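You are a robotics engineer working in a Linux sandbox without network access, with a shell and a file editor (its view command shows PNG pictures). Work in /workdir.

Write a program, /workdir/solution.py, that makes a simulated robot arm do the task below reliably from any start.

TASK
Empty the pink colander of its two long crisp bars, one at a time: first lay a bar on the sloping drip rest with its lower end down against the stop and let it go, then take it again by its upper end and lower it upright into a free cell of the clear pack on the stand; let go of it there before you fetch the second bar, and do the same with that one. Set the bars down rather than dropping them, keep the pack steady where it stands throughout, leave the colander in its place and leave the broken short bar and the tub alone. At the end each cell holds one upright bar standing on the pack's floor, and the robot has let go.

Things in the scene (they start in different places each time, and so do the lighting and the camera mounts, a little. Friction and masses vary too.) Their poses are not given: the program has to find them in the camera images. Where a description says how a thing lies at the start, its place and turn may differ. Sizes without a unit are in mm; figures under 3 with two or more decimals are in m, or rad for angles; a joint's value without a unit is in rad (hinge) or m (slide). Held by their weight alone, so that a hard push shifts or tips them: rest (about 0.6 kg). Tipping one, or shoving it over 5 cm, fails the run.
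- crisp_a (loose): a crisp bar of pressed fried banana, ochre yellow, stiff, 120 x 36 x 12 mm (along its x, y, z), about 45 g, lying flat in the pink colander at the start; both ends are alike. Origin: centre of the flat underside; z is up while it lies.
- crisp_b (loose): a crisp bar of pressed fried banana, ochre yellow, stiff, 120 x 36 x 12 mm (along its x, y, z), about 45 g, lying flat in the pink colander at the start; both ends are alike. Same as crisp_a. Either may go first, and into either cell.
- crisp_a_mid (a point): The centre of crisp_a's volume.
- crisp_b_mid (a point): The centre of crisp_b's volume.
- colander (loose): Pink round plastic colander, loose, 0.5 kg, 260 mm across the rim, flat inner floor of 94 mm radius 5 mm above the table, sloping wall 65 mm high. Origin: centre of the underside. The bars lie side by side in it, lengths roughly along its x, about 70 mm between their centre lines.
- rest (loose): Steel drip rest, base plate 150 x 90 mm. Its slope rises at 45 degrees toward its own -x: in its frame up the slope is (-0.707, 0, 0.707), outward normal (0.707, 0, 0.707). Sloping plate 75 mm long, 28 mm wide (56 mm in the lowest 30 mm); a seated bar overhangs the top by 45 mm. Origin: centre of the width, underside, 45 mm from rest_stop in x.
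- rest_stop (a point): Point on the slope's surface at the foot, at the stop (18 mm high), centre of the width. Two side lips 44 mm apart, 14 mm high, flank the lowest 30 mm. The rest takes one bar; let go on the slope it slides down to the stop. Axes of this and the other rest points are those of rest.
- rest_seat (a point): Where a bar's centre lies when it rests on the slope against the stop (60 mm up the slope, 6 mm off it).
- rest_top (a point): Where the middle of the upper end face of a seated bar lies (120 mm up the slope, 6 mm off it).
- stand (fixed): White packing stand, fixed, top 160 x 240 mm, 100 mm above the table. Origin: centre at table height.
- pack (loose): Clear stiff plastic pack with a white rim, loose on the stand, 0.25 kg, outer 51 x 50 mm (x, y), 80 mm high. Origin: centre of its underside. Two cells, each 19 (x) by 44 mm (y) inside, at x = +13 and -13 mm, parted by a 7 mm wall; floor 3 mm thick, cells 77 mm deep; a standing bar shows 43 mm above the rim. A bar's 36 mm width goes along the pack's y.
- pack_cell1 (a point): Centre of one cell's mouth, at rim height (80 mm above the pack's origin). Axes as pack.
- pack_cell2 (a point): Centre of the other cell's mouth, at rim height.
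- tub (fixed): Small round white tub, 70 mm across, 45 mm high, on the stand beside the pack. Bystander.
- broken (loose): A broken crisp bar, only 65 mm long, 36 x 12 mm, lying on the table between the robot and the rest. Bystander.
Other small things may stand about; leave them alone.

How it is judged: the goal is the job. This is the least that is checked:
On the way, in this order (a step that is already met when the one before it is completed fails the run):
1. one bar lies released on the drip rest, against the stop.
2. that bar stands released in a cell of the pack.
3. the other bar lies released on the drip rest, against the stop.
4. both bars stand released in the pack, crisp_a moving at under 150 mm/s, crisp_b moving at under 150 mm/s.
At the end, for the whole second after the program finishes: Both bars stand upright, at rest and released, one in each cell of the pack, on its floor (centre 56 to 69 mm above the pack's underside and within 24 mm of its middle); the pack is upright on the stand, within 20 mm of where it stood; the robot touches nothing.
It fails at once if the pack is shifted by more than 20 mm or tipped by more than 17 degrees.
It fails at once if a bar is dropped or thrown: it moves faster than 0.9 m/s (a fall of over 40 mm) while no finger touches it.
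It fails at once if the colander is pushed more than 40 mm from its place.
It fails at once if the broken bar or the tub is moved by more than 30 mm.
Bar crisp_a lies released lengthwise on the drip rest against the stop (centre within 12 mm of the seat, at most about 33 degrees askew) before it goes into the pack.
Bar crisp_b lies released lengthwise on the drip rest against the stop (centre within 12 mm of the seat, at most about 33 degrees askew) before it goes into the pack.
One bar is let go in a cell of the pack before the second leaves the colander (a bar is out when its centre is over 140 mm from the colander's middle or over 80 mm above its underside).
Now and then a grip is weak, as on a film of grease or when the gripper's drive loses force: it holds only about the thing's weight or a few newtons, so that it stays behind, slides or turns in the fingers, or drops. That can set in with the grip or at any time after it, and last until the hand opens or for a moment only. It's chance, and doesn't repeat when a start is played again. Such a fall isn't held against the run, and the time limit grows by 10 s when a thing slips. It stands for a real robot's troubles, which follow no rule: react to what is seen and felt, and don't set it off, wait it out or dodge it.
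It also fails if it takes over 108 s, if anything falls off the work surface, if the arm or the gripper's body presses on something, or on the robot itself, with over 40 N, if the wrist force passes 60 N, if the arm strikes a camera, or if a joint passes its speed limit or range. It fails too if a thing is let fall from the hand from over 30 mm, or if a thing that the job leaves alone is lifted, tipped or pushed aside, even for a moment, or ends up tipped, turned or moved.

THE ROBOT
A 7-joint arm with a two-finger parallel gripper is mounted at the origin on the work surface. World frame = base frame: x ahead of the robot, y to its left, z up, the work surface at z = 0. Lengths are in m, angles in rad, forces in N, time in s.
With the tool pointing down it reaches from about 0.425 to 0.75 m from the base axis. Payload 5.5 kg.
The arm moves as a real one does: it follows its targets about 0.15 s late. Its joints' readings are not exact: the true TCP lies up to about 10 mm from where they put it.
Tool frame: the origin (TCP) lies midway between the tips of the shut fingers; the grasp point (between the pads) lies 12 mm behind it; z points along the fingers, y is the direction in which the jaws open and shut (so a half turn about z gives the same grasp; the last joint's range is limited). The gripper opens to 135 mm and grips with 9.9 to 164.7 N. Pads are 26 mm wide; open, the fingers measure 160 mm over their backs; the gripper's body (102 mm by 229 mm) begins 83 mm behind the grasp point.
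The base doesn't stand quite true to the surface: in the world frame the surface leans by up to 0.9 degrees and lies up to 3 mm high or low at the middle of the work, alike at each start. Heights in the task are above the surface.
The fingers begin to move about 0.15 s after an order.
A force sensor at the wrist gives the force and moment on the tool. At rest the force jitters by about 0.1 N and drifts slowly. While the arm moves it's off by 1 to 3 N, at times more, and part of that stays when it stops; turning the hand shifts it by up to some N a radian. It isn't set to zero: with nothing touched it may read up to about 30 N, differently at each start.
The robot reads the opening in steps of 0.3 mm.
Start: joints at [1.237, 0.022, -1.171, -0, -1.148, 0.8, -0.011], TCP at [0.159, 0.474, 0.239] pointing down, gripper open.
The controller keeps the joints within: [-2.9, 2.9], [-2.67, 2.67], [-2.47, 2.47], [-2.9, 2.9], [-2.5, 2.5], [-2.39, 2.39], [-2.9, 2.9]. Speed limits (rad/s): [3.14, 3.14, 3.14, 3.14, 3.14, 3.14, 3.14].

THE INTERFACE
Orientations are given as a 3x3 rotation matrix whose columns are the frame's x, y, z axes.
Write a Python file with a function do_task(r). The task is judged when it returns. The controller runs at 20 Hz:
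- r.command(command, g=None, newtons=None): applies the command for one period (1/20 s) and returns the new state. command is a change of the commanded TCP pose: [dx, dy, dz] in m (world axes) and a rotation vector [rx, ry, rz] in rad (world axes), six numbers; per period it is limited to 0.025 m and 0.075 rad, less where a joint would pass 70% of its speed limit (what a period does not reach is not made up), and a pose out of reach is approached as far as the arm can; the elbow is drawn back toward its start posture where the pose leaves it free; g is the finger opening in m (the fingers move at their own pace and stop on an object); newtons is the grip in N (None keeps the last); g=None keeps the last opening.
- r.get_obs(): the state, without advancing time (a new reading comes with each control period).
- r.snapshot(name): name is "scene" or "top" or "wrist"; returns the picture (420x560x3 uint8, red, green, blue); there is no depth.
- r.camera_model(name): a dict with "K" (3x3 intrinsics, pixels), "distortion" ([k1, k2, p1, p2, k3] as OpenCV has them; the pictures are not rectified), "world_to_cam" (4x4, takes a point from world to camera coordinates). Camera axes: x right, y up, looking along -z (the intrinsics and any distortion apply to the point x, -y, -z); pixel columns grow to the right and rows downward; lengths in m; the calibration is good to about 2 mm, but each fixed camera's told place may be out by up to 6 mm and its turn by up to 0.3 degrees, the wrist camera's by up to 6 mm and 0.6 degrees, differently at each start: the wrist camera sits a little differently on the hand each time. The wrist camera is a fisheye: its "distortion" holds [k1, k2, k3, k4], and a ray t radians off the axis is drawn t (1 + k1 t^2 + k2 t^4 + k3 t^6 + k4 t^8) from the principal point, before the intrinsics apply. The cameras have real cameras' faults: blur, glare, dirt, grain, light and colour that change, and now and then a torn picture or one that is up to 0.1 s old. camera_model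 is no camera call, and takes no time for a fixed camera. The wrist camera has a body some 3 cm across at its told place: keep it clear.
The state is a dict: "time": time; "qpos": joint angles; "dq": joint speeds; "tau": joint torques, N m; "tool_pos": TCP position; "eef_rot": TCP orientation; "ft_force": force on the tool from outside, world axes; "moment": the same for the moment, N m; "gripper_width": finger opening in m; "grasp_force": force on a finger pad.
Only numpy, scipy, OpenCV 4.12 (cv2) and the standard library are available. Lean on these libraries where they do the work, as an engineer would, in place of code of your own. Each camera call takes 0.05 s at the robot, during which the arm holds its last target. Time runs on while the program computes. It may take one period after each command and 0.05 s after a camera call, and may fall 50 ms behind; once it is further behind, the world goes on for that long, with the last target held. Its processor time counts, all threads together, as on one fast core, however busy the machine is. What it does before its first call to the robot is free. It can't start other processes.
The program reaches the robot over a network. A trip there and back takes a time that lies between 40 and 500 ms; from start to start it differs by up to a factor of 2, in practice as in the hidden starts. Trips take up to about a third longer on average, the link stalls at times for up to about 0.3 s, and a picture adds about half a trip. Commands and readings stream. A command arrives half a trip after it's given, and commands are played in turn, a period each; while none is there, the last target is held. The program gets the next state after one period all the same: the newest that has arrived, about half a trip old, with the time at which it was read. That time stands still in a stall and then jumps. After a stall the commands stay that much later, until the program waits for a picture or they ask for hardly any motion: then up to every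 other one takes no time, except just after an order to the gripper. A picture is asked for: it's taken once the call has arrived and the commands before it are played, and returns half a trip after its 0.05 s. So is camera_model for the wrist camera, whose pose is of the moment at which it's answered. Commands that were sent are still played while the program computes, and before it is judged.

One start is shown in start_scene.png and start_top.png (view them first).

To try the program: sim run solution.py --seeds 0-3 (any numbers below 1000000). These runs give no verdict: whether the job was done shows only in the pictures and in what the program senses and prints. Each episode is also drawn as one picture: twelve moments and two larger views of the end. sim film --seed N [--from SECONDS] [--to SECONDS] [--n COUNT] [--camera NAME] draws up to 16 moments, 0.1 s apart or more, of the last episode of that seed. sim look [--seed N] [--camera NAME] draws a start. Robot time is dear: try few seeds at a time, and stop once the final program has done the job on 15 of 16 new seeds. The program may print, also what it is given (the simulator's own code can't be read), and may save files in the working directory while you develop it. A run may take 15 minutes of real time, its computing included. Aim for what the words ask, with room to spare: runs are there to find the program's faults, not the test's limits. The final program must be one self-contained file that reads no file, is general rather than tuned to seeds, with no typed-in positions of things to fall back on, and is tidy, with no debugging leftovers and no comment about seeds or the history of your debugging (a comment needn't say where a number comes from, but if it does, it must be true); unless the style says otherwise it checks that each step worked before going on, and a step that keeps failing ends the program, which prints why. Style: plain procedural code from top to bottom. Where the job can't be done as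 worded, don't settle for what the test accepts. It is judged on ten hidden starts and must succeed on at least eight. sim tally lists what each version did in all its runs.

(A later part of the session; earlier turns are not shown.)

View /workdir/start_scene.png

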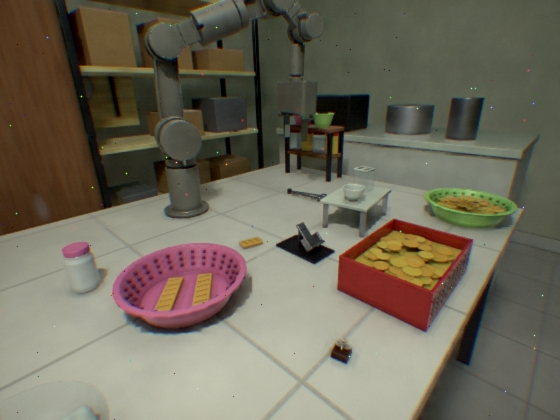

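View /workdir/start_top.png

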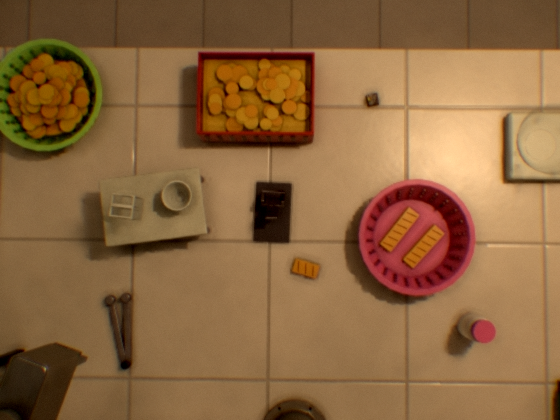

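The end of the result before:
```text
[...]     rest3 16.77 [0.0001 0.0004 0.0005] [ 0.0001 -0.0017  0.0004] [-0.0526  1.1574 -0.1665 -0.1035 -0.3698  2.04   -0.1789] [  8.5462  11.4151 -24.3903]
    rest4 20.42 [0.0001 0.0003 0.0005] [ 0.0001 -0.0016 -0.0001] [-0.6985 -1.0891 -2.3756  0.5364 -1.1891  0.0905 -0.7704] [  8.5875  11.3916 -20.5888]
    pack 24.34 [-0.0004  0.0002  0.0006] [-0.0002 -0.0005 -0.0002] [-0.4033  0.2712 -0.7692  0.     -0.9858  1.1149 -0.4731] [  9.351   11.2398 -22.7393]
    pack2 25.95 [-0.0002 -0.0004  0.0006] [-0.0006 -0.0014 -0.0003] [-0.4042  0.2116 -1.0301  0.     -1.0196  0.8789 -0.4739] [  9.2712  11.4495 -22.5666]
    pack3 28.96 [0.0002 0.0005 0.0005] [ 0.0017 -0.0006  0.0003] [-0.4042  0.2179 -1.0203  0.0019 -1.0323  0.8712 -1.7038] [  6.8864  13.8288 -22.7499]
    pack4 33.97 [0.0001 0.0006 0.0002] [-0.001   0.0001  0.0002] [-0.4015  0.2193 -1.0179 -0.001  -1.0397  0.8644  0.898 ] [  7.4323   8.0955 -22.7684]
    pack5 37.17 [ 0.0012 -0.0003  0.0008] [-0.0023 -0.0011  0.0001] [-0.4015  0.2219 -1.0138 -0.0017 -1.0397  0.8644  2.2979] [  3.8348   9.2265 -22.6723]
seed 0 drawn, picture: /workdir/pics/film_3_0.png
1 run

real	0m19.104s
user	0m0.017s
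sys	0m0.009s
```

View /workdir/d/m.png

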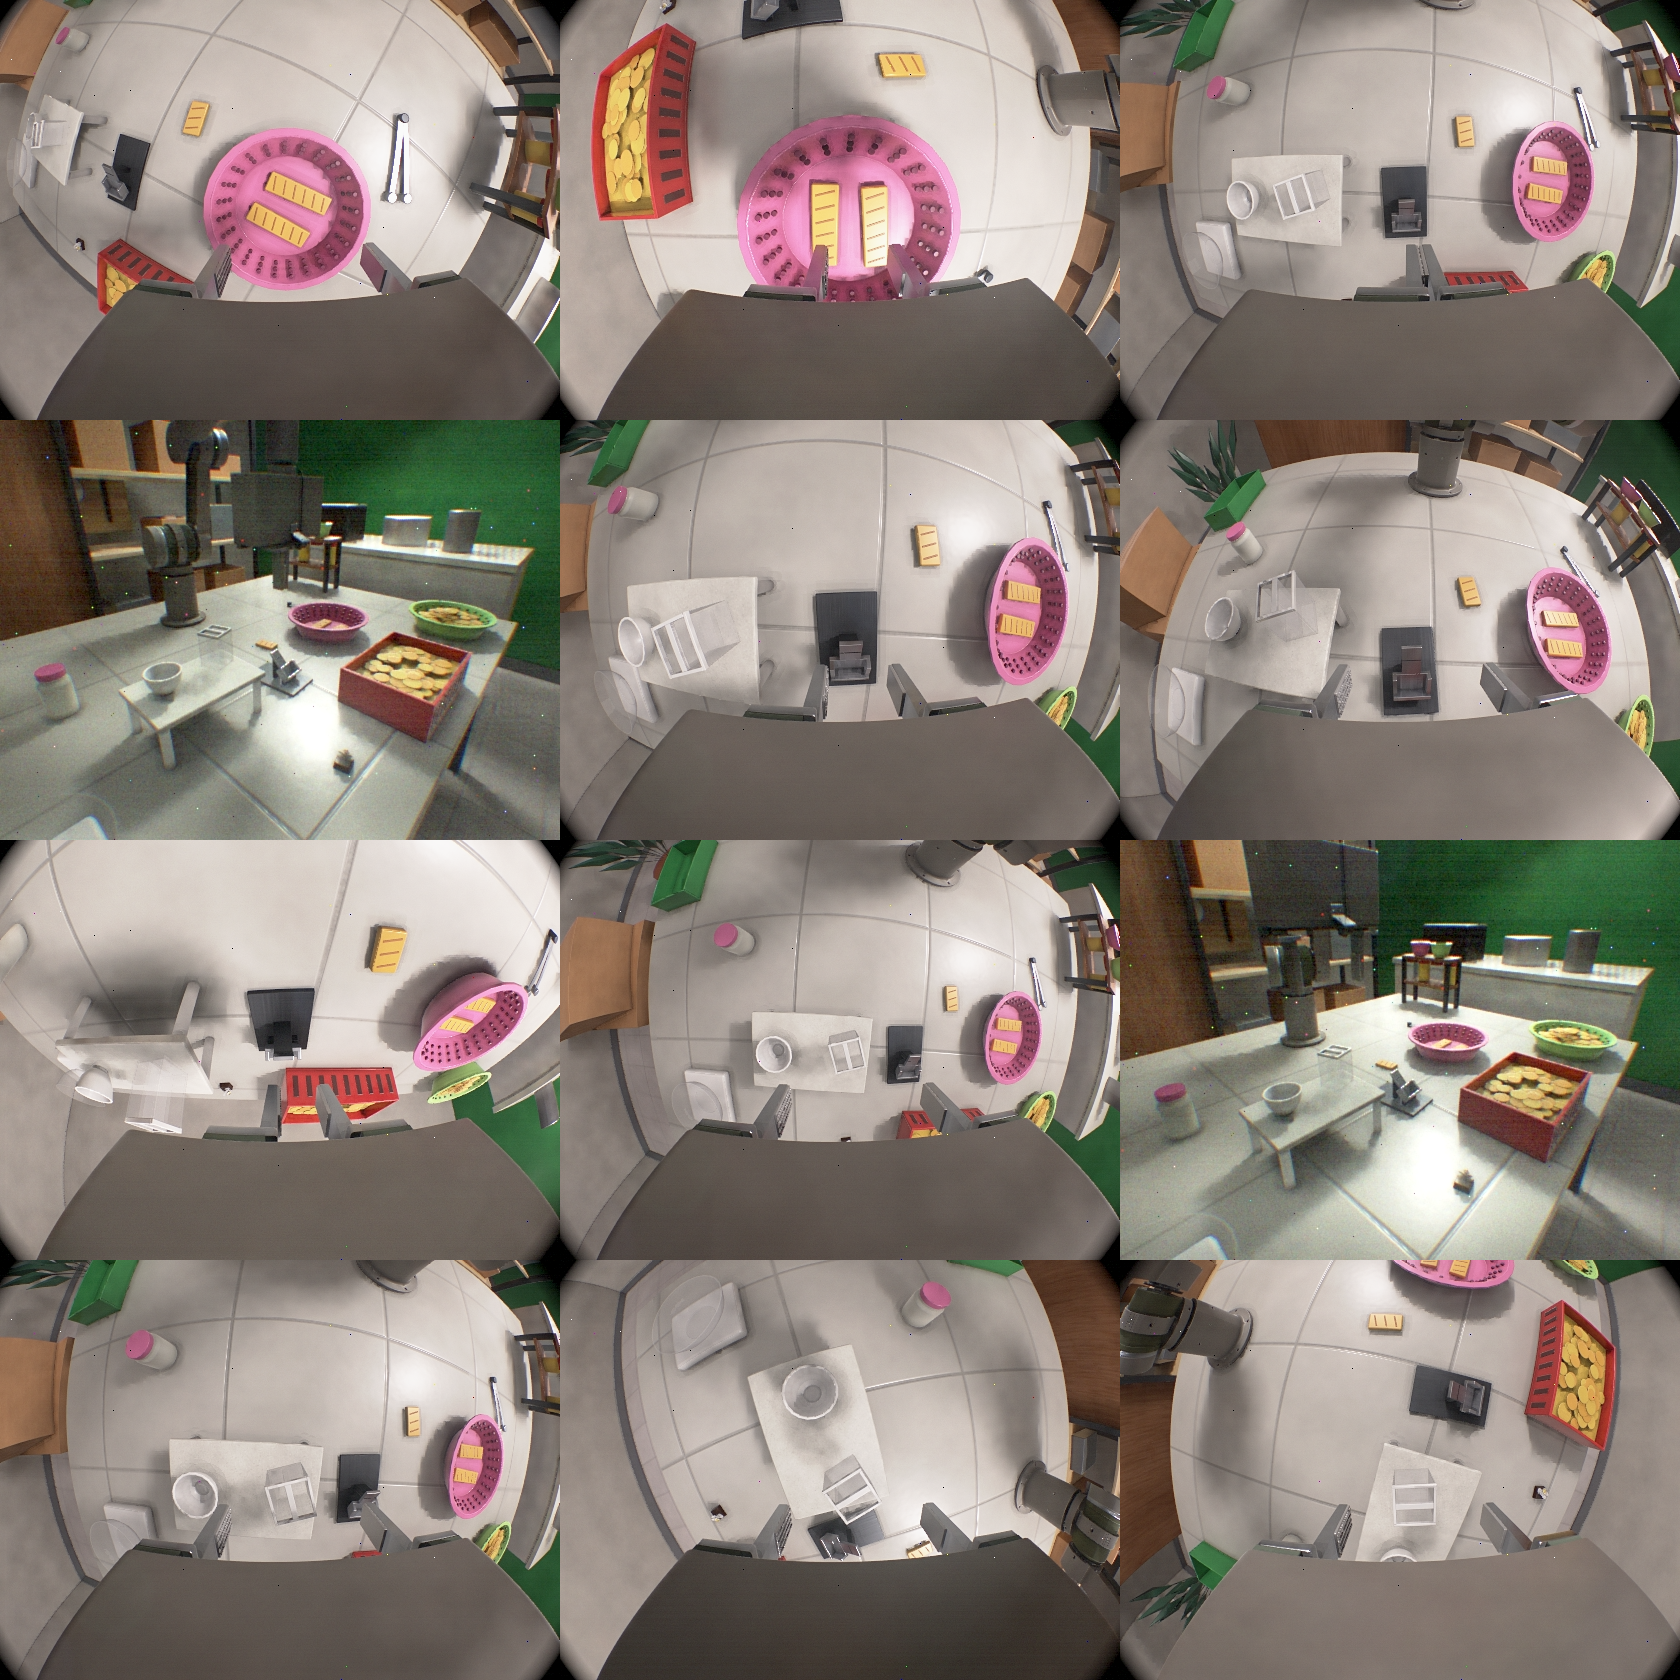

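```bash
cd /workdir; cat > kin.py <<'E'
import numpy as np,pickle
from scipy.spatial.transform import Rotation as Rot
from scipy.optimize import least_squares
np.set_printoptions(precision=4,suppress=True,linewidth=150)
log,shots=pickle.load(open('d/p1.pkl','rb'))
Q=np.array([l[0]['qpos'] for l in log])[::3];P=np.array([l[0]['tool_pos'] for l in log])[::3];R=np.array([l[0]['eef_rot'] for l in log])[::3]
import itertools
best=[]
for sg in itertools.product([1,-1],repeat=6):
  for a4 in ['x','z']:
    ax=[(0,0,1),(0,sg[0],0),(0,sg[1],0),(0,0,sg[2]) if a4=='z' else (sg[2],0,0),(0,sg[3],0),(0,sg[4],0),(0,0,sg[5])]
    M=Rot.identity(len(Q))
    for i in range(7): M=M*Rot.from_rotvec(np.outer(Q[:,i],ax[i]))
    E=M.inv()*Rot.from_matrix(R); m=E.mean()
    best.append(((E*m.inv()).magnitude().max(),ax,m.as_matrix()))
best.sort(key=lambda b:b[0]); print(best[0],best[1][0])
ax=best[0][1]
M=Rot.identity(len(Q));A=[np.tile(np.eye(3),(len(Q),1,1))]
for i in range(7):
    M=M*Rot.from_rotvec(np.outer(Q[:,i],ax[i]));A.append(M.as_matrix())
A=np.concatenate(A,2).reshape(-1,24)
x,res,rk,sv=np.linalg.lstsq(A,P.ravel(),rcond=1e-4);print(x.reshape(8,3),np.abs(A@x-P.ravel()).max(),rk)
t=np.array([l[0]['time'] for l in log]);print(t[:60])
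for l in log[:60:2]: print(l[0]['time'],l[0]['tool_pos'],l[1],l[0]['ft_force'])
E
python3 kin.py; python3 -c "
import cv2,numpy as np,pickle
log,shots=pickle.load(open('d/p1.pkl','rb'))
D={s[0]+s[1]:s[2][...,::-1] for s in shots}
def c(k,x,y,s=70): return cv2.resize(D[k][y-s:y+s,x-s:x+s],(560,560),interpolation=cv2.INTER_CUBIC)
ims=[c('rest2wrist',287,220),c('rest3wrist',287,250),c('rest4wrist',280,190),c('pack2wrist',290,235),c('pack4wrist',295,235),c('restscene',285,245,35),c('pack2wrist',215,265,45),c('pack2wrist',385,265,45),c('restwrist',305,265,45)]
cv2.imwrite('d/m.png',np.vstack([np.hstack(ims[i:i+3]) for i in range(0,9,3)]))
"
```

View /workdir/d/m.png

View /workdir/pics/film_3_0.png

```text
(np.float64(1.1298058712537272e-15), [(0, 0, 1), (0, 1, 0), (0, -1, 0), (0, 0, 1), (0, -1, 0), (0, 1, 0), (0, 0, 1)], array([[ 1.,  0.,  0.],
       [-0.,  1.,  0.],
       [-0., -0.,  1.]])) 0.7104613589621421
[[ 0.      0.      0.1393]
 [-0.      0.0071  0.1393]
 [-0.      0.0071  0.3138]
 [-0.      0.0071  0.2123]
 [-0.     -0.0052  0.2123]
 [ 0.     -0.0052  0.1367]
 [-0.     -0.0052  0.2075]
 [-0.      0.      0.2075]] 8.604228440844963e-16 17
[1.1667 1.2167 1.2583 1.3167 1.3667 1.4083 1.4667 1.5083 1.5667 1.6167 1.6667 1.7167 1.7583 1.8167 1.8583 1.9167 1.9667 2.0167 2.0667 2.1167 2.1667
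 2.2    2.2583 2.3167 2.3667 2.4167 2.4667 2.5167 2.5667 2.6083 2.6667 2.7167 2.7667 2.8167 2.8583 2.9167 2.9583 3.0167 3.0667 3.1167 3.1667 3.2167
 3.25   3.3083 3.3667 3.4083 3.4583 3.5167 4.1    4.1583 4.2083 4.25   4.3083 4.3583 4.4083 4.45   4.5    4.55   4.6    4.6583]
1.1667 [0.1585 0.4738 0.238 ] [0.1592 0.4735 0.2379] [  6.9435  13.6629 -22.8893]
1.2583 [0.1585 0.4738 0.238 ] [0.1643 0.4705 0.2373] [  6.9846  13.6157 -22.8109]
1.3667 [0.1585 0.4738 0.238 ] [0.174  0.4649 0.2362] [  6.8801  13.7547 -22.7636]
1.4667 [0.1586 0.4738 0.238 ] [0.1876 0.457  0.2346] [  5.9042  13.9974 -22.8736]
1.5667 [0.1621 0.4726 0.238 ] [0.2048 0.4471 0.2326] [  5.9109  14.7131 -23.8326]
1.6667 [0.1705 0.4688 0.2383] [0.2247 0.4356 0.2303] [  6.5868  13.6196 -22.4844]
1.7583 [0.1819 0.4629 0.237 ] [0.247  0.4227 0.2277] [  6.2716  14.5951 -23.4048]
1.8583 [0.1972 0.4535 0.235 ] [0.2709 0.4088 0.2249] [  7.3808  13.0053 -23.0154]
1.9667 [0.2174 0.442  0.2327] [0.2961 0.3943 0.222 ] [  7.6652  13.0814 -22.9851]
2.0667 [0.2386 0.4298 0.2302] [0.3217 0.3794 0.219 ] [  7.267   13.1492 -23.1191]
2.1667 [0.2616 0.4162 0.2277] [0.3474 0.3646 0.216 ] [  6.835   13.7842 -23.6293]
2.2583 [0.2833 0.4023 0.2265] [0.3725 0.3501 0.2131] [  8.2482  14.2032 -22.196 ]
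2.3667 [0.3093 0.3849 0.2245] [0.3965 0.3362 0.2103] [  7.1196  13.412  -22.6337]
2.4667 [0.3336 0.369  0.2193] [0.4188 0.3233 0.2077] [  7.8917  13.5305 -23.263 ]
2.5667 [0.3588 0.3547 0.2156] [0.4387 0.3118 0.2054] [  8.1139  12.6508 -22.4505]
2.6667 [0.3842 0.3419 0.2127] [0.4558 0.3019 0.2034] [  8.3973  12.9365 -23.1526]
2.7667 [0.4087 0.33   0.2102] [0.4695 0.2939 0.2018] [ 10.1366  14.456  -23.9235]
2.8583 [0.4278 0.3187 0.208 ] [0.4792 0.2883 0.2007] [  8.8562  11.9835 -22.568 ]
2.9583 [0.4462 0.3079 0.2058] [0.4843 0.2854 0.2001] [  8.7327  12.5638 -22.3543]
3.0667 [0.4626 0.2982 0.204 ] [0.485 0.285 0.2  ] [  9.1655  12.8094 -22.6326]
3.1667 [0.474  0.2916 0.2024] [0.485 0.285 0.2  ] [  8.9927  12.0835 -23.3074]
3.25 [0.4802 0.2881 0.2014] [0.485 0.285 0.2  ] [  9.5276  11.9542 -22.6621]
3.3667 [0.4839 0.286  0.2007] [0.485 0.285 0.2  ] [  8.85    12.0256 -22.8723]
3.4583 [0.4847 0.2856 0.2006] [0.485 0.285 0.2  ] [  8.6209  12.5685 -22.809 ]
4.1 [0.4851 0.2854 0.2005] [0.485  0.285  0.1997] [  8.4806  12.5396 -22.7991]
4.2083 [0.4851 0.2854 0.2005] [0.485  0.285  0.1977] [  8.4935  12.5749 -22.8689]
4.3083 [0.4851 0.2854 0.2005] [0.485  0.285  0.1938] [  8.5483  12.6143 -22.9354]
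4.4083 [0.4851 0.2854 0.2005] [0.485  0.285  0.1884] [  8.5089  12.7382 -22.808 ]
4.5 [0.4852 0.2854 0.2005] [0.485  0.285  0.1817] [  8.6661  12.6241 -22.9195]
4.6 [0.4844 0.2849 0.199 ] [0.485  0.285  0.1741] [  9.0604  12.9848 -22.2036]
```

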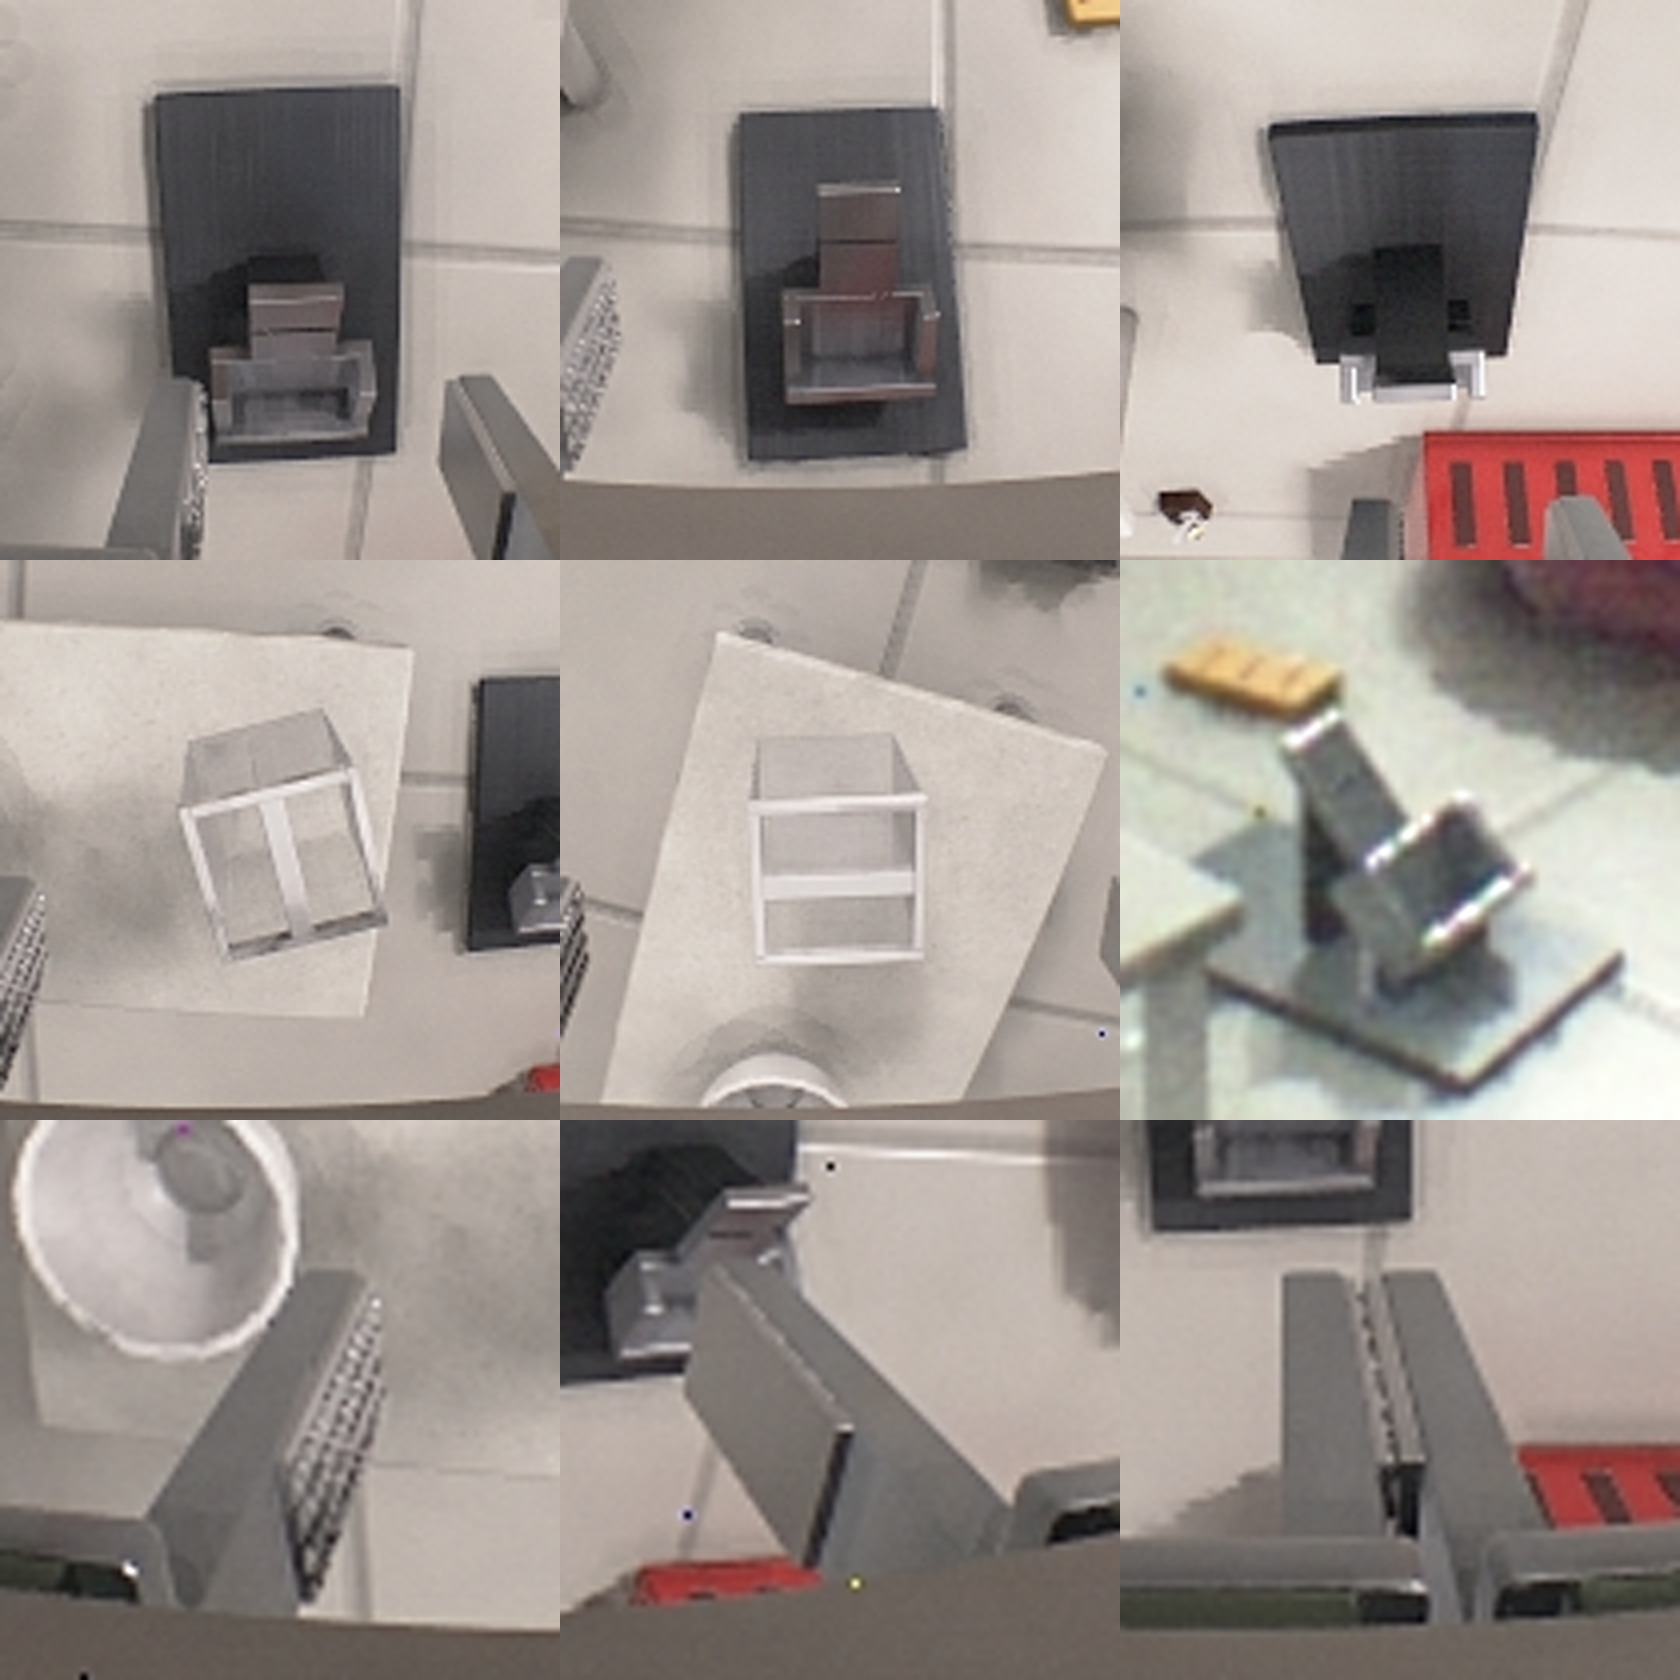

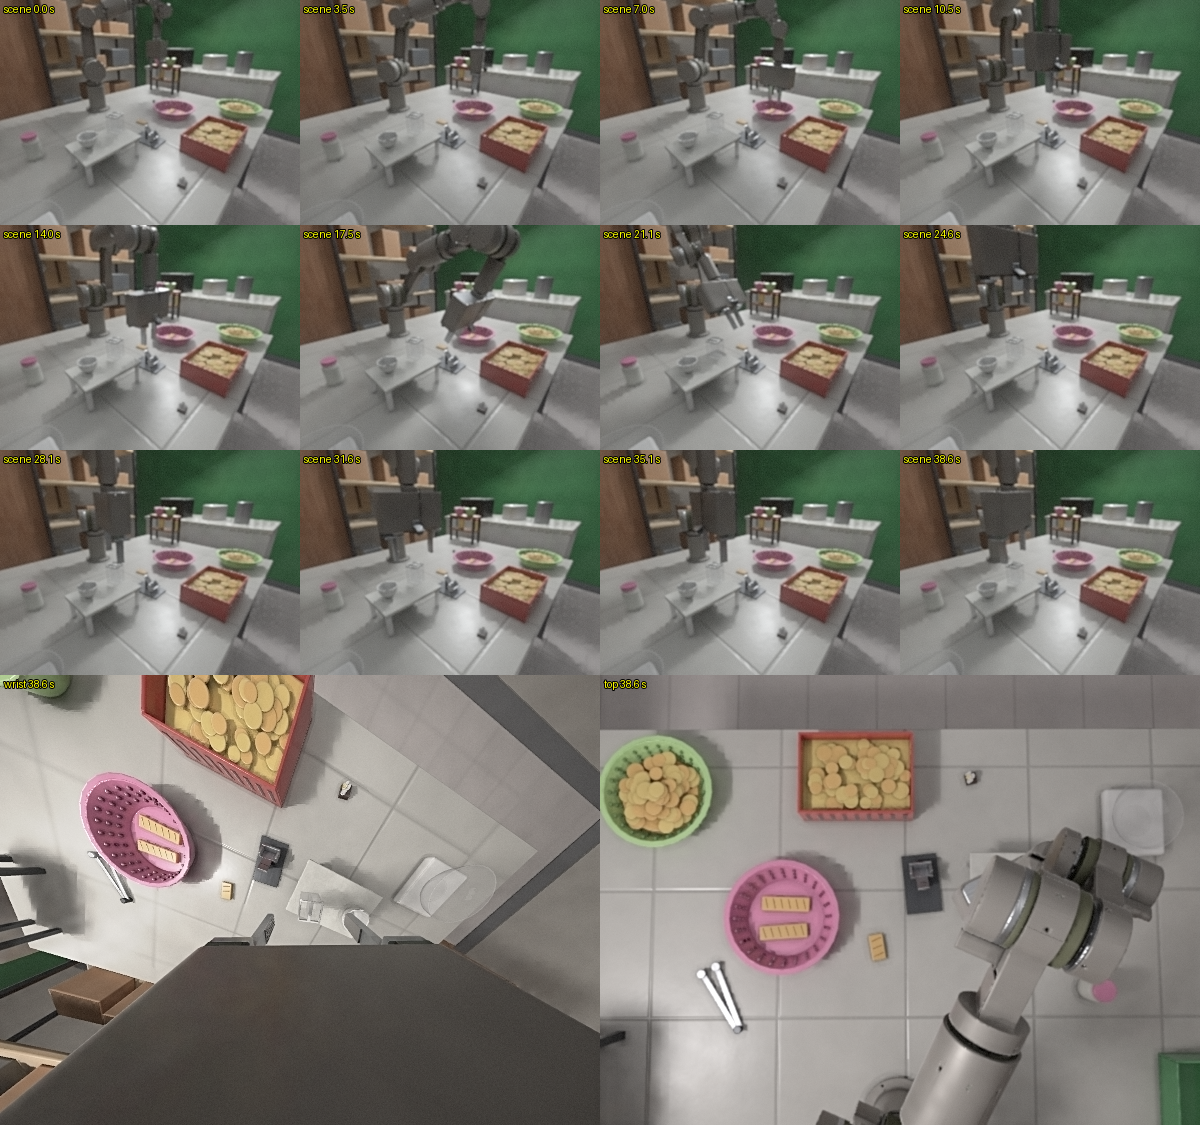

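```bash
cd /workdir; cat > v1.py <<'E'
import numpy as np, cv2
from scipy.spatial.transform import Rotation as Rot
from scipy.optimize import least_squares
def project(cam, pts):
    p = (pts @ cam['T'][:3, :3].T + cam['T'][:3, 3]) * [1, -1, -1]
    K, d = cam['K'], cam['D']
    rad = np.maximum(np.hypot(p[..., 0], p[..., 1]), 1e-9)
    if len(d) == 4:
        t = np.arctan2(rad, p[..., 2]); t2=t*t
        s = t * (1 + t2*(d[0] + t2*(d[1] + t2*(d[2] + t2*d[3])))) / rad
    else:
        s = (1 + d[0]*(rad/p[...,2])**2) / p[..., 2]
    return p[..., :2] * s[..., None] * [K[0, 0], K[1, 1]] + K[:2, 2]
def mkview(im,m):
    return dict(im=im,K=m['K'],D=m['distortion'],T=m['world_to_cam'])
def bird(view,img,c,half,z,res):
    xs=c[0]+np.arange(-half[0],half[0],res);ys=c[1]+np.arange(-half[1],half[1],res)
    X,Y=np.meshgrid(xs,ys)
    uv=project(view,np.stack([X,Y,np.full_like(X,z)],-1)).astype(np.float32)
    return cv2.remap(img,uv,None,cv2.INTER_LINEAR,borderMode=cv2.BORDER_REPLICATE),xs,ys
E
cat > t1.py <<'E'
from v1 import *
import pickle,glob
m=pickle.load(open(sorted(glob.glob('d/p0*'))[0],'rb'))['top'][1]
out=[]
for s in [2,9,11,17,23,26]:
    im=cv2.imread('pics/look_%d.png'%s)[...,::-1].astype(np.float32)
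    im=im/np.median(im.reshape(-1,3),0)
    R,G,B=cv2.split(im)
    y=(G-B)/(G+B+0.1); p=(np.minimum(R,B*1.3)-G)/(R+G+0.1);  L=np.log(im.mean(2)+0.05)
    gx=cv2.Sobel(cv2.GaussianBlur(L,(0,0),0.8),-1,1,0)/8;gy=cv2.Sobel(cv2.GaussianBlur(L,(0,0),0.8),-1,0,1)/8
    g=np.hypot(gx,gy)
    out.append(np.hstack([np.clip(a[100:340,40:520],0,255) for a in (128+y*200,128+p*300,g/(g+0.02)*255)]))
cv2.imwrite('d/m.png',np.vstack(out).astype(np.uint8))
E
python3 t1.py
```

View /workdir/d/m.png

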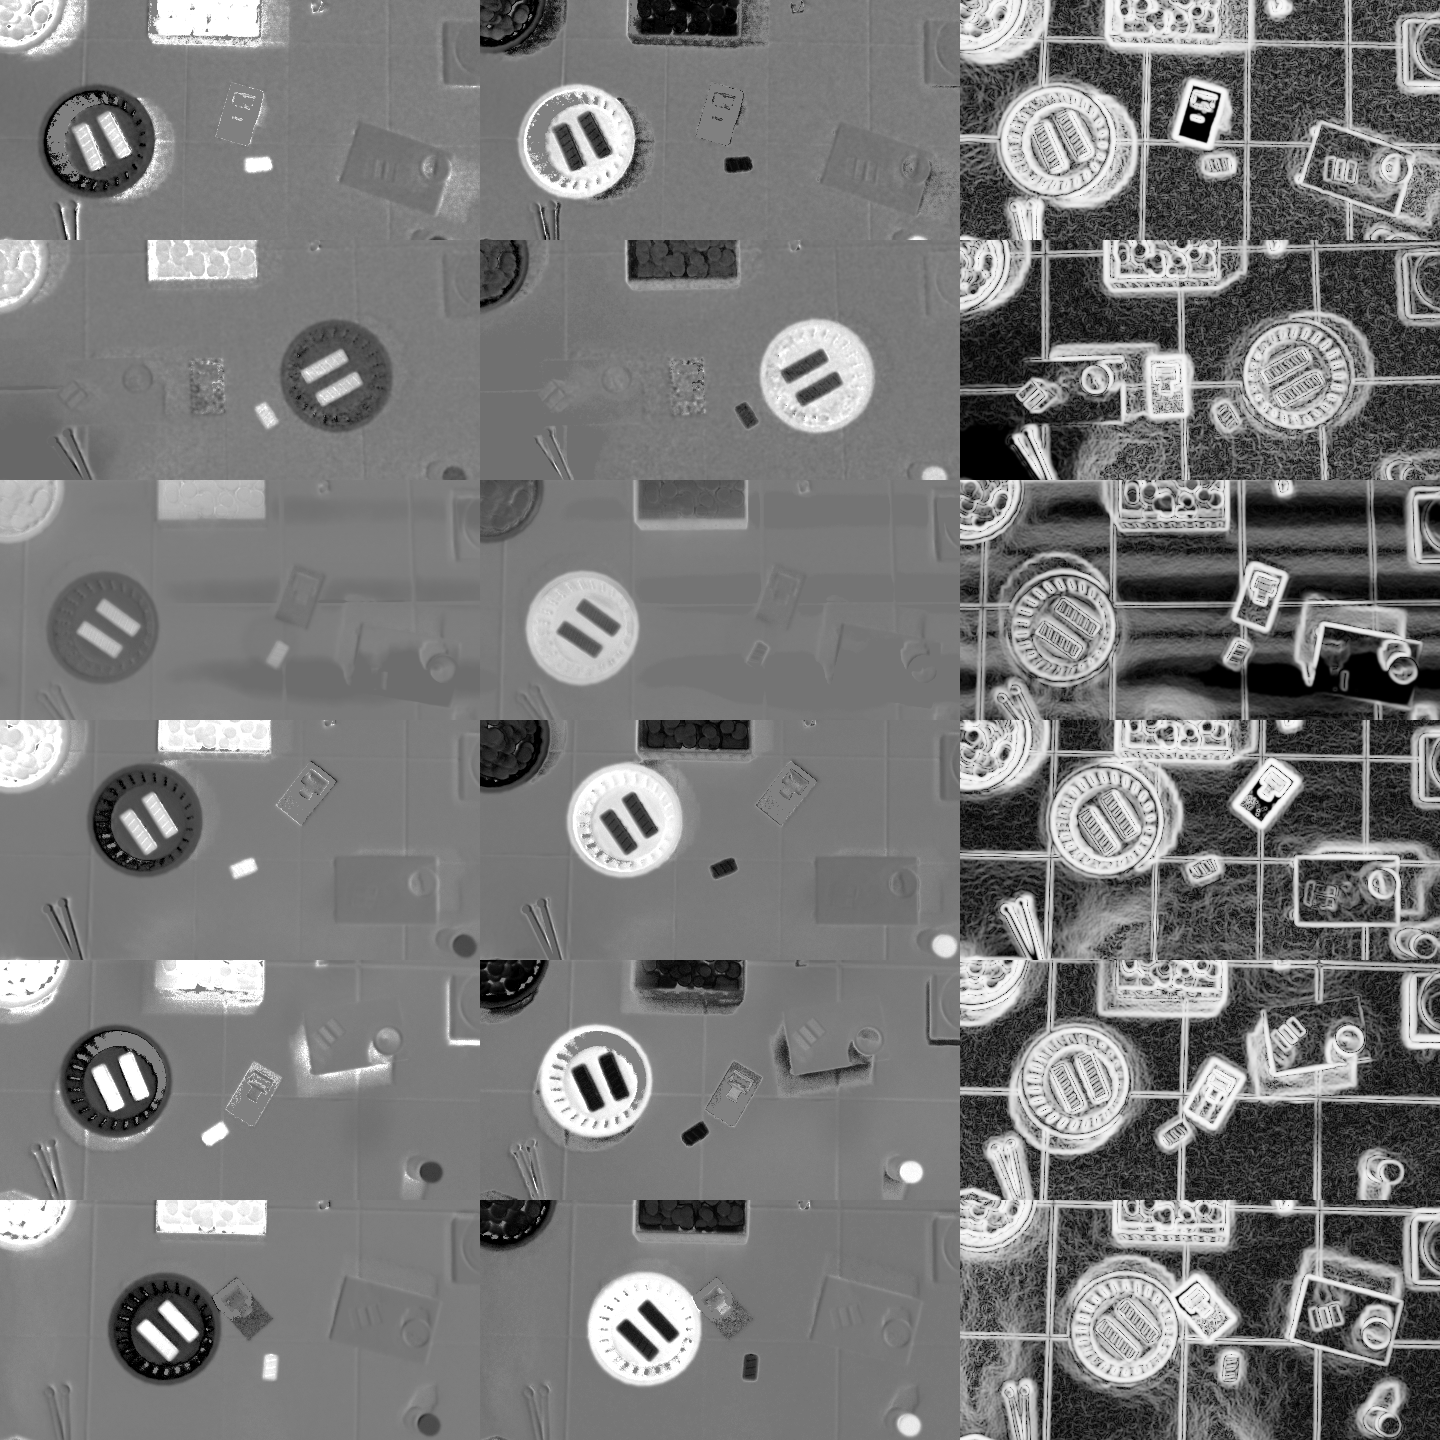

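```bash
cd /workdir; cat > v1.py <<'E'
import numpy as np, cv2
from scipy.spatial.transform import Rotation as Rot
from scipy.optimize import least_squares
cv2.setNumThreads(1)
np.set_printoptions(precision=4,suppress=True,linewidth=160)
def pose(p=(0,0,0),yaw=0.,pitch=0.):
    T=np.eye(4);T[:3,:3]=Rot.from_euler('ZY',[yaw,pitch]).as_matrix();T[:3,3]=p;return T
def apply(T,p): return np.asarray(p)@T[:3,:3].T+T[:3,3]
inv=np.linalg.inv
def pixels(cam, p):
    p = p * [1, -1, -1]
    K, d = cam['K'], cam['D']
    rad = np.maximum(np.hypot(p[..., 0], p[..., 1]), 1e-9)
    if len(d) == 4:
        t = np.arctan2(rad, p[..., 2]); t2=t*t
        s = t * (1 + t2*(d[0] + t2*(d[1] + t2*(d[2] + t2*d[3])))) / rad
    else:
        s = (1 + d[0]*(rad/p[...,2])**2) / p[..., 2]
    return p[..., :2] * s[..., None] * [K[0, 0], K[1, 1]] + K[:2, 2]
def project(v,p): return pixels(v,apply(v['T'],p))
def mkview(im,m):
    f=im.astype(np.float32)
    med=cv2.medianBlur(im,3).astype(np.float32)
    f=f/np.maximum(np.median(f[40:280:4,100:460:4],(0,1)),1).astype(np.float32)
    R,G,B=cv2.split(f)
    return dict(im=im,K=m['K'],D=m['distortion'],T=m['world_to_cam'],
      yellow=(G-B)/(G+B+0.3),pink=(np.minimum(R,B*1.3)-G)/(R+G+0.3),light=np.log((R+2*G+B)/4+0.3))
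def rect(a,b):
    c=np.array([[-a,-b],[a,-b],[a,b],[-a,b]])/2
    return np.stack([c,np.roll(c,-1,0)],1)
def circle(d):
    t=np.linspace(0,2*np.pi,24,endpoint=False);c=d/2*np.c_[np.cos(t),np.sin(t)]
    return np.stack([c,np.roll(c,-1,0)],1)
def along(segs,step):
    pts,dirs=[],[]
    for a,b in segs:
        L=np.linalg.norm(b-a);n=max(int(round(L/step)),1)
        pts.append(a+np.outer((np.arange(n)+.5)/n,b-a));dirs.append(np.tile((b-a)/L,(n,1)))
    return np.vstack(pts),np.vstack(dirs)
def search(view,chan,sign,outline,centre,half,z,yaws,res,soft):
    """sign +1: inside brighter; -1 darker; 0 either"""
    pts,dirs=along(outline,res/2)
    m=int(np.linalg.norm(pts,axis=1).max()/res)+2
    nx,ny=(int(h/res)+m for h in half)
    X,Y=np.meshgrid(centre[0]+res*np.arange(-nx,nx+1),centre[1]+res*np.arange(-ny,ny+1))
    uv=project(view,np.dstack([X,Y,np.full_like(X,z)])).astype(np.float32)
    patch=cv2.GaussianBlur(cv2.remap(view[chan],uv,None,cv2.INTER_LINEAR,borderMode=cv2.BORDER_REPLICATE),(0,0),0.8)
    g=(cv2.Sobel(patch,-1,1,0)+1j*cv2.Sobel(patch,-1,0,1))/8
    g=g/np.hypot(abs(g),soft)
    g=g*sign if sign else g*g
    field=np.dstack([g.real,g.imag]).astype(np.float32)
    best=(-1,None)
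    for yaw in yaws:
        q=(pts@[1,1j])*np.exp(1j*yaw)/res;n=(dirs@[1,1j])*np.exp(1j*yaw)*1j
        n=n if sign else n*n
        tm=np.zeros((2*m+1,2*m+1,2),np.float32)
        np.add.at(tm,(np.rint(q.imag).astype(int)+m,np.rint(q.real).astype(int)+m),np.c_[n.real,n.imag]/len(n))
        _,s,_,(i,j)=cv2.minMaxLoc(cv2.matchTemplate(field,tm,cv2.TM_CCORR))
        if s>best[0]: best=(s,pose((X[0,i+m],Y[j+m,0],z),yaw))
    return best
def draw(img,view,T,segs,col,k=1,off=(0,0)):
    for a,b in segs:
        a=np.r_[a,0][:3];b=np.r_[b,0][:3]
        uv=(project(view,apply(T,np.linspace(a,b,8)))-off+.5)*k-.5
        cv2.polylines(img,[np.rint(uv*16).astype(np.int32)],False,col,1,cv2.LINE_AA,4)
def yaw_of(T): return np.arctan2(T[1,0],T[0,0])
def survey(v):
    C=(0.55,0);H=(0.17,0.45);half=np.radians(np.arange(-90,90,6))
    o={}
    o['col']=search(v,'pink',1,circle(.26),C,H,.065,[0],.004,.02)
    o['rest']=search(v,'light',-1,rect(.15,.09),C,H,.006,half,.004,.1)
    o['stand']=search(v,'light',0,rect(.16,.24),C,H,.1,np.radians(np.arange(-90,90,4)),.004,.01)
    o['tub']=search(v,'light',0,circle(.068),o['stand'][1][:2,3],(.1,.1),.145,[0],.002,.01)
    o['bar']=search(v,'yellow',1,rect(.12,.036),o['col'][1][:2,3],(.07,.07),.017,half,.003,.03)
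    return o
E
cat > t1.py <<'E'
from v1 import *
import pickle,glob,time
m=pickle.load(open(sorted(glob.glob('d/p0*'))[0],'rb'))['top'][1]
out=[]
for s in range(2,27):
    im=cv2.imread('pics/look_%d.png'%s);v=mkview(im[...,::-1].copy(),m)
    t=time.time();o=survey(v);t=time.time()-t
    for k,sh in dict(col=circle(.26),rest=rect(.15,.09),stand=rect(.16,.24),tub=circle(.07),bar=rect(.12,.036)).items(): draw(im,v,o[k][1],sh,(0,255,0))
    print(s,round(t,2),*['%s %.2f %.3f %.3f %.0f|'%(k,a,T[0,3],T[1,3],np.degrees(yaw_of(T))) for k,(a,T) in o.items()],apply(inv(o['rest'][1]),o['tub'][1][:3,3])[:2])
    out.append(im[120:320,60:500])
cv2.imwrite('d/m.png',np.vstack([np.hstack(out[i:i+4]) for i in range(0,24,4)]))
E
python3 t1.py
```

View /workdir/d/m.png

```text
2 0.27 col 0.89 0.486 0.352 0| rest 0.94 0.554 0.008 -18| stand 0.73 0.414 -0.360 -18| tub 0.70 0.414 -0.430 0| bar 0.95 0.504 0.322 30| [ 0.0022 -0.4598]
3 0.27 col 0.86 0.538 -0.224 0| rest 0.87 0.498 0.012 -6| stand 0.63 0.590 0.172 -18| tub 0.77 0.572 0.110 0| bar 0.96 0.547 -0.194 -18| [0.0634 0.1052]
4 0.27 col 0.93 0.470 0.292 0| rest 0.93 0.498 -0.060 12| stand 0.87 0.426 -0.300 -22| tub 0.76 0.404 -0.362 0| bar 0.96 0.503 0.289 84| [-0.1547 -0.2759]
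5 0.26 col 0.83 0.538 -0.288 0| rest 0.94 0.558 -0.036 6| stand 0.83 0.534 0.284 -26| tub 0.73 0.528 0.212 0| bar 0.95 0.568 -0.279 -84| [-0.0039  0.2498]
6 0.27 col 0.85 0.466 0.352 0| rest 0.94 0.498 0.052 -36| stand 0.89 0.618 -0.188 22| tub 0.87 0.650 -0.258 0| bar 0.96 0.448 0.382 24| [ 0.3052 -0.1615]
7 0.27 col 0.67 0.406 -0.328 0| rest 0.94 0.582 0.040 0| stand 0.86 0.530 0.356 6| tub 0.78 0.540 0.288 0| bar 0.96 0.367 -0.340 -72| [-0.042  0.248]
8 0.26 col 0.80 0.562 0.412 0| rest 0.93 0.538 -0.020 -30| stand 0.85 0.494 -0.268 6| tub 0.72 0.482 -0.336 0| bar 0.97 0.598 0.400 66| [ 0.1095 -0.3017]
9 0.26 col 0.80 0.494 -0.220 0| rest 0.89 0.474 0.092 0| stand 0.56 0.674 0.300 -86| tub 0.32 0.744 0.256 0| bar 0.94 0.464 -0.238 -60| [0.27  0.164]
10 0.26 col 0.94 0.494 0.248 0| rest 0.94 0.542 -0.040 6| stand 0.85 0.590 -0.292 22| tub 0.85 0.600 -0.362 0| bar 0.95 0.515 0.272 -42| [ 0.024  -0.3263]
11 0.26 col 0.80 0.462 0.336 0| rest 0.84 0.546 -0.140 -18| stand 0.49 0.394 0.076 -10| tub 0.38 0.350 0.170 0| bar 0.92 0.495 0.312 54| [-0.2822  0.2343]
12 0.26 col 0.91 0.450 -0.352 0| rest 0.93 0.506 0.064 -6| stand 0.86 0.482 0.340 -2| tub 0.84 0.506 0.276 0| bar 0.93 0.420 -0.340 72| [-0.0222  0.2108]
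13 0.26 col 0.83 0.526 -0.264 0| rest 0.93 0.586 -0.084 -24| stand 0.74 0.530 0.188 -18| tub 0.64 0.536 0.108 0| bar 0.96 0.556 -0.279 72| [-0.1238  0.1551]
14 0.26 col 0.86 0.582 -0.340 0| rest 0.94 0.558 0.052 18| stand 0.73 0.478 0.344 22| tub 0.77 0.480 0.266 0| bar 0.94 0.549 -0.337 78| [-0.0081  0.2276]
15 0.26 col 0.92 0.530 0.240 0| rest 0.93 0.526 0.024 0| stand 0.84 0.406 -0.240 -10| tub 0.77 0.410 -0.310 0| bar 0.96 0.560 0.261 -66| [-0.116 -0.334]
16 0.26 col 0.86 0.538 -0.344 0| rest 0.94 0.470 0.060 -6| stand 0.82 0.542 0.272 18| tub 0.80 0.556 0.218 0| bar 0.94 0.526 -0.314 12| [0.069  0.1661]
17 0.26 col 0.87 0.586 0.236 0| rest 0.94 0.658 -0.160 -42| stand 0.91 0.410 -0.336 -2| tub 0.78 0.426 -0.404 0| bar 0.95 0.562 0.263 36| [-0.0091 -0.3366]
18 0.26 col 0.82 0.602 -0.368 0| rest 0.91 0.510 -0.052 24| stand 0.72 0.578 0.196 -22| tub 0.62 0.518 0.138 0| bar 0.94 0.614 -0.347 -24| [0.0846 0.1703]
19 0.26 col 0.93 0.474 -0.336 0| rest 0.94 0.494 0.032 -24| stand 0.76 0.506 0.308 2| tub 0.88 0.502 0.240 0| bar 0.94 0.507 -0.339 84| [-0.0773  0.1933]
20 0.26 col 0.91 0.526 -0.344 0| rest 0.94 0.642 -0.080 6| stand 0.76 0.414 0.260 22| tub 0.65 0.450 0.198 0| bar 0.95 0.493 -0.362 -72| [-0.1619  0.2965]
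21 0.26 col 0.72 0.534 0.352 0| rest 0.93 0.482 -0.040 24| stand 0.85 0.446 -0.312 -18| tub 0.86 0.426 -0.376 0| bar 0.94 0.567 0.358 84| [-0.1878 -0.2842]
22 0.26 col 0.51 0.550 -0.412 0| rest 0.87 0.618 -0.020 -12| stand 0.87 0.554 0.292 34| tub 0.75 0.580 0.238 0| bar 0.96 0.538 -0.421 -18| [-0.0908  0.2445]
23 0.26 col 0.88 0.538 0.304 0| rest 0.93 0.506 -0.028 -30| stand 0.54 0.554 0.272 -58| tub 0.52 0.516 0.232 0| bar 0.96 0.550 0.274 24| [-0.1213  0.2302]
24 0.26 col 0.62 0.574 -0.360 0| rest 0.95 0.530 0.084 42| stand 0.67 0.438 0.312 -2| tub 0.75 0.440 0.248 0| bar 0.96 0.541 -0.363 -90| [0.0429 0.1821]
25 0.26 col 0.93 0.558 0.252 0| rest 0.93 0.598 -0.080 -36| stand 0.66 0.714 -0.348 2| tub 0.30 0.812 -0.250 0| bar 0.96 0.534 0.228 -48| [ 0.2731 -0.0117]
26 0.26 col 0.94 0.518 0.188 0| rest 0.92 0.570 0.004 42| stand 0.83 0.526 -0.336 -14| tub 0.77 0.494 -0.392 0| bar 0.96 0.536 0.164 42| [-0.3215 -0.2434]
```

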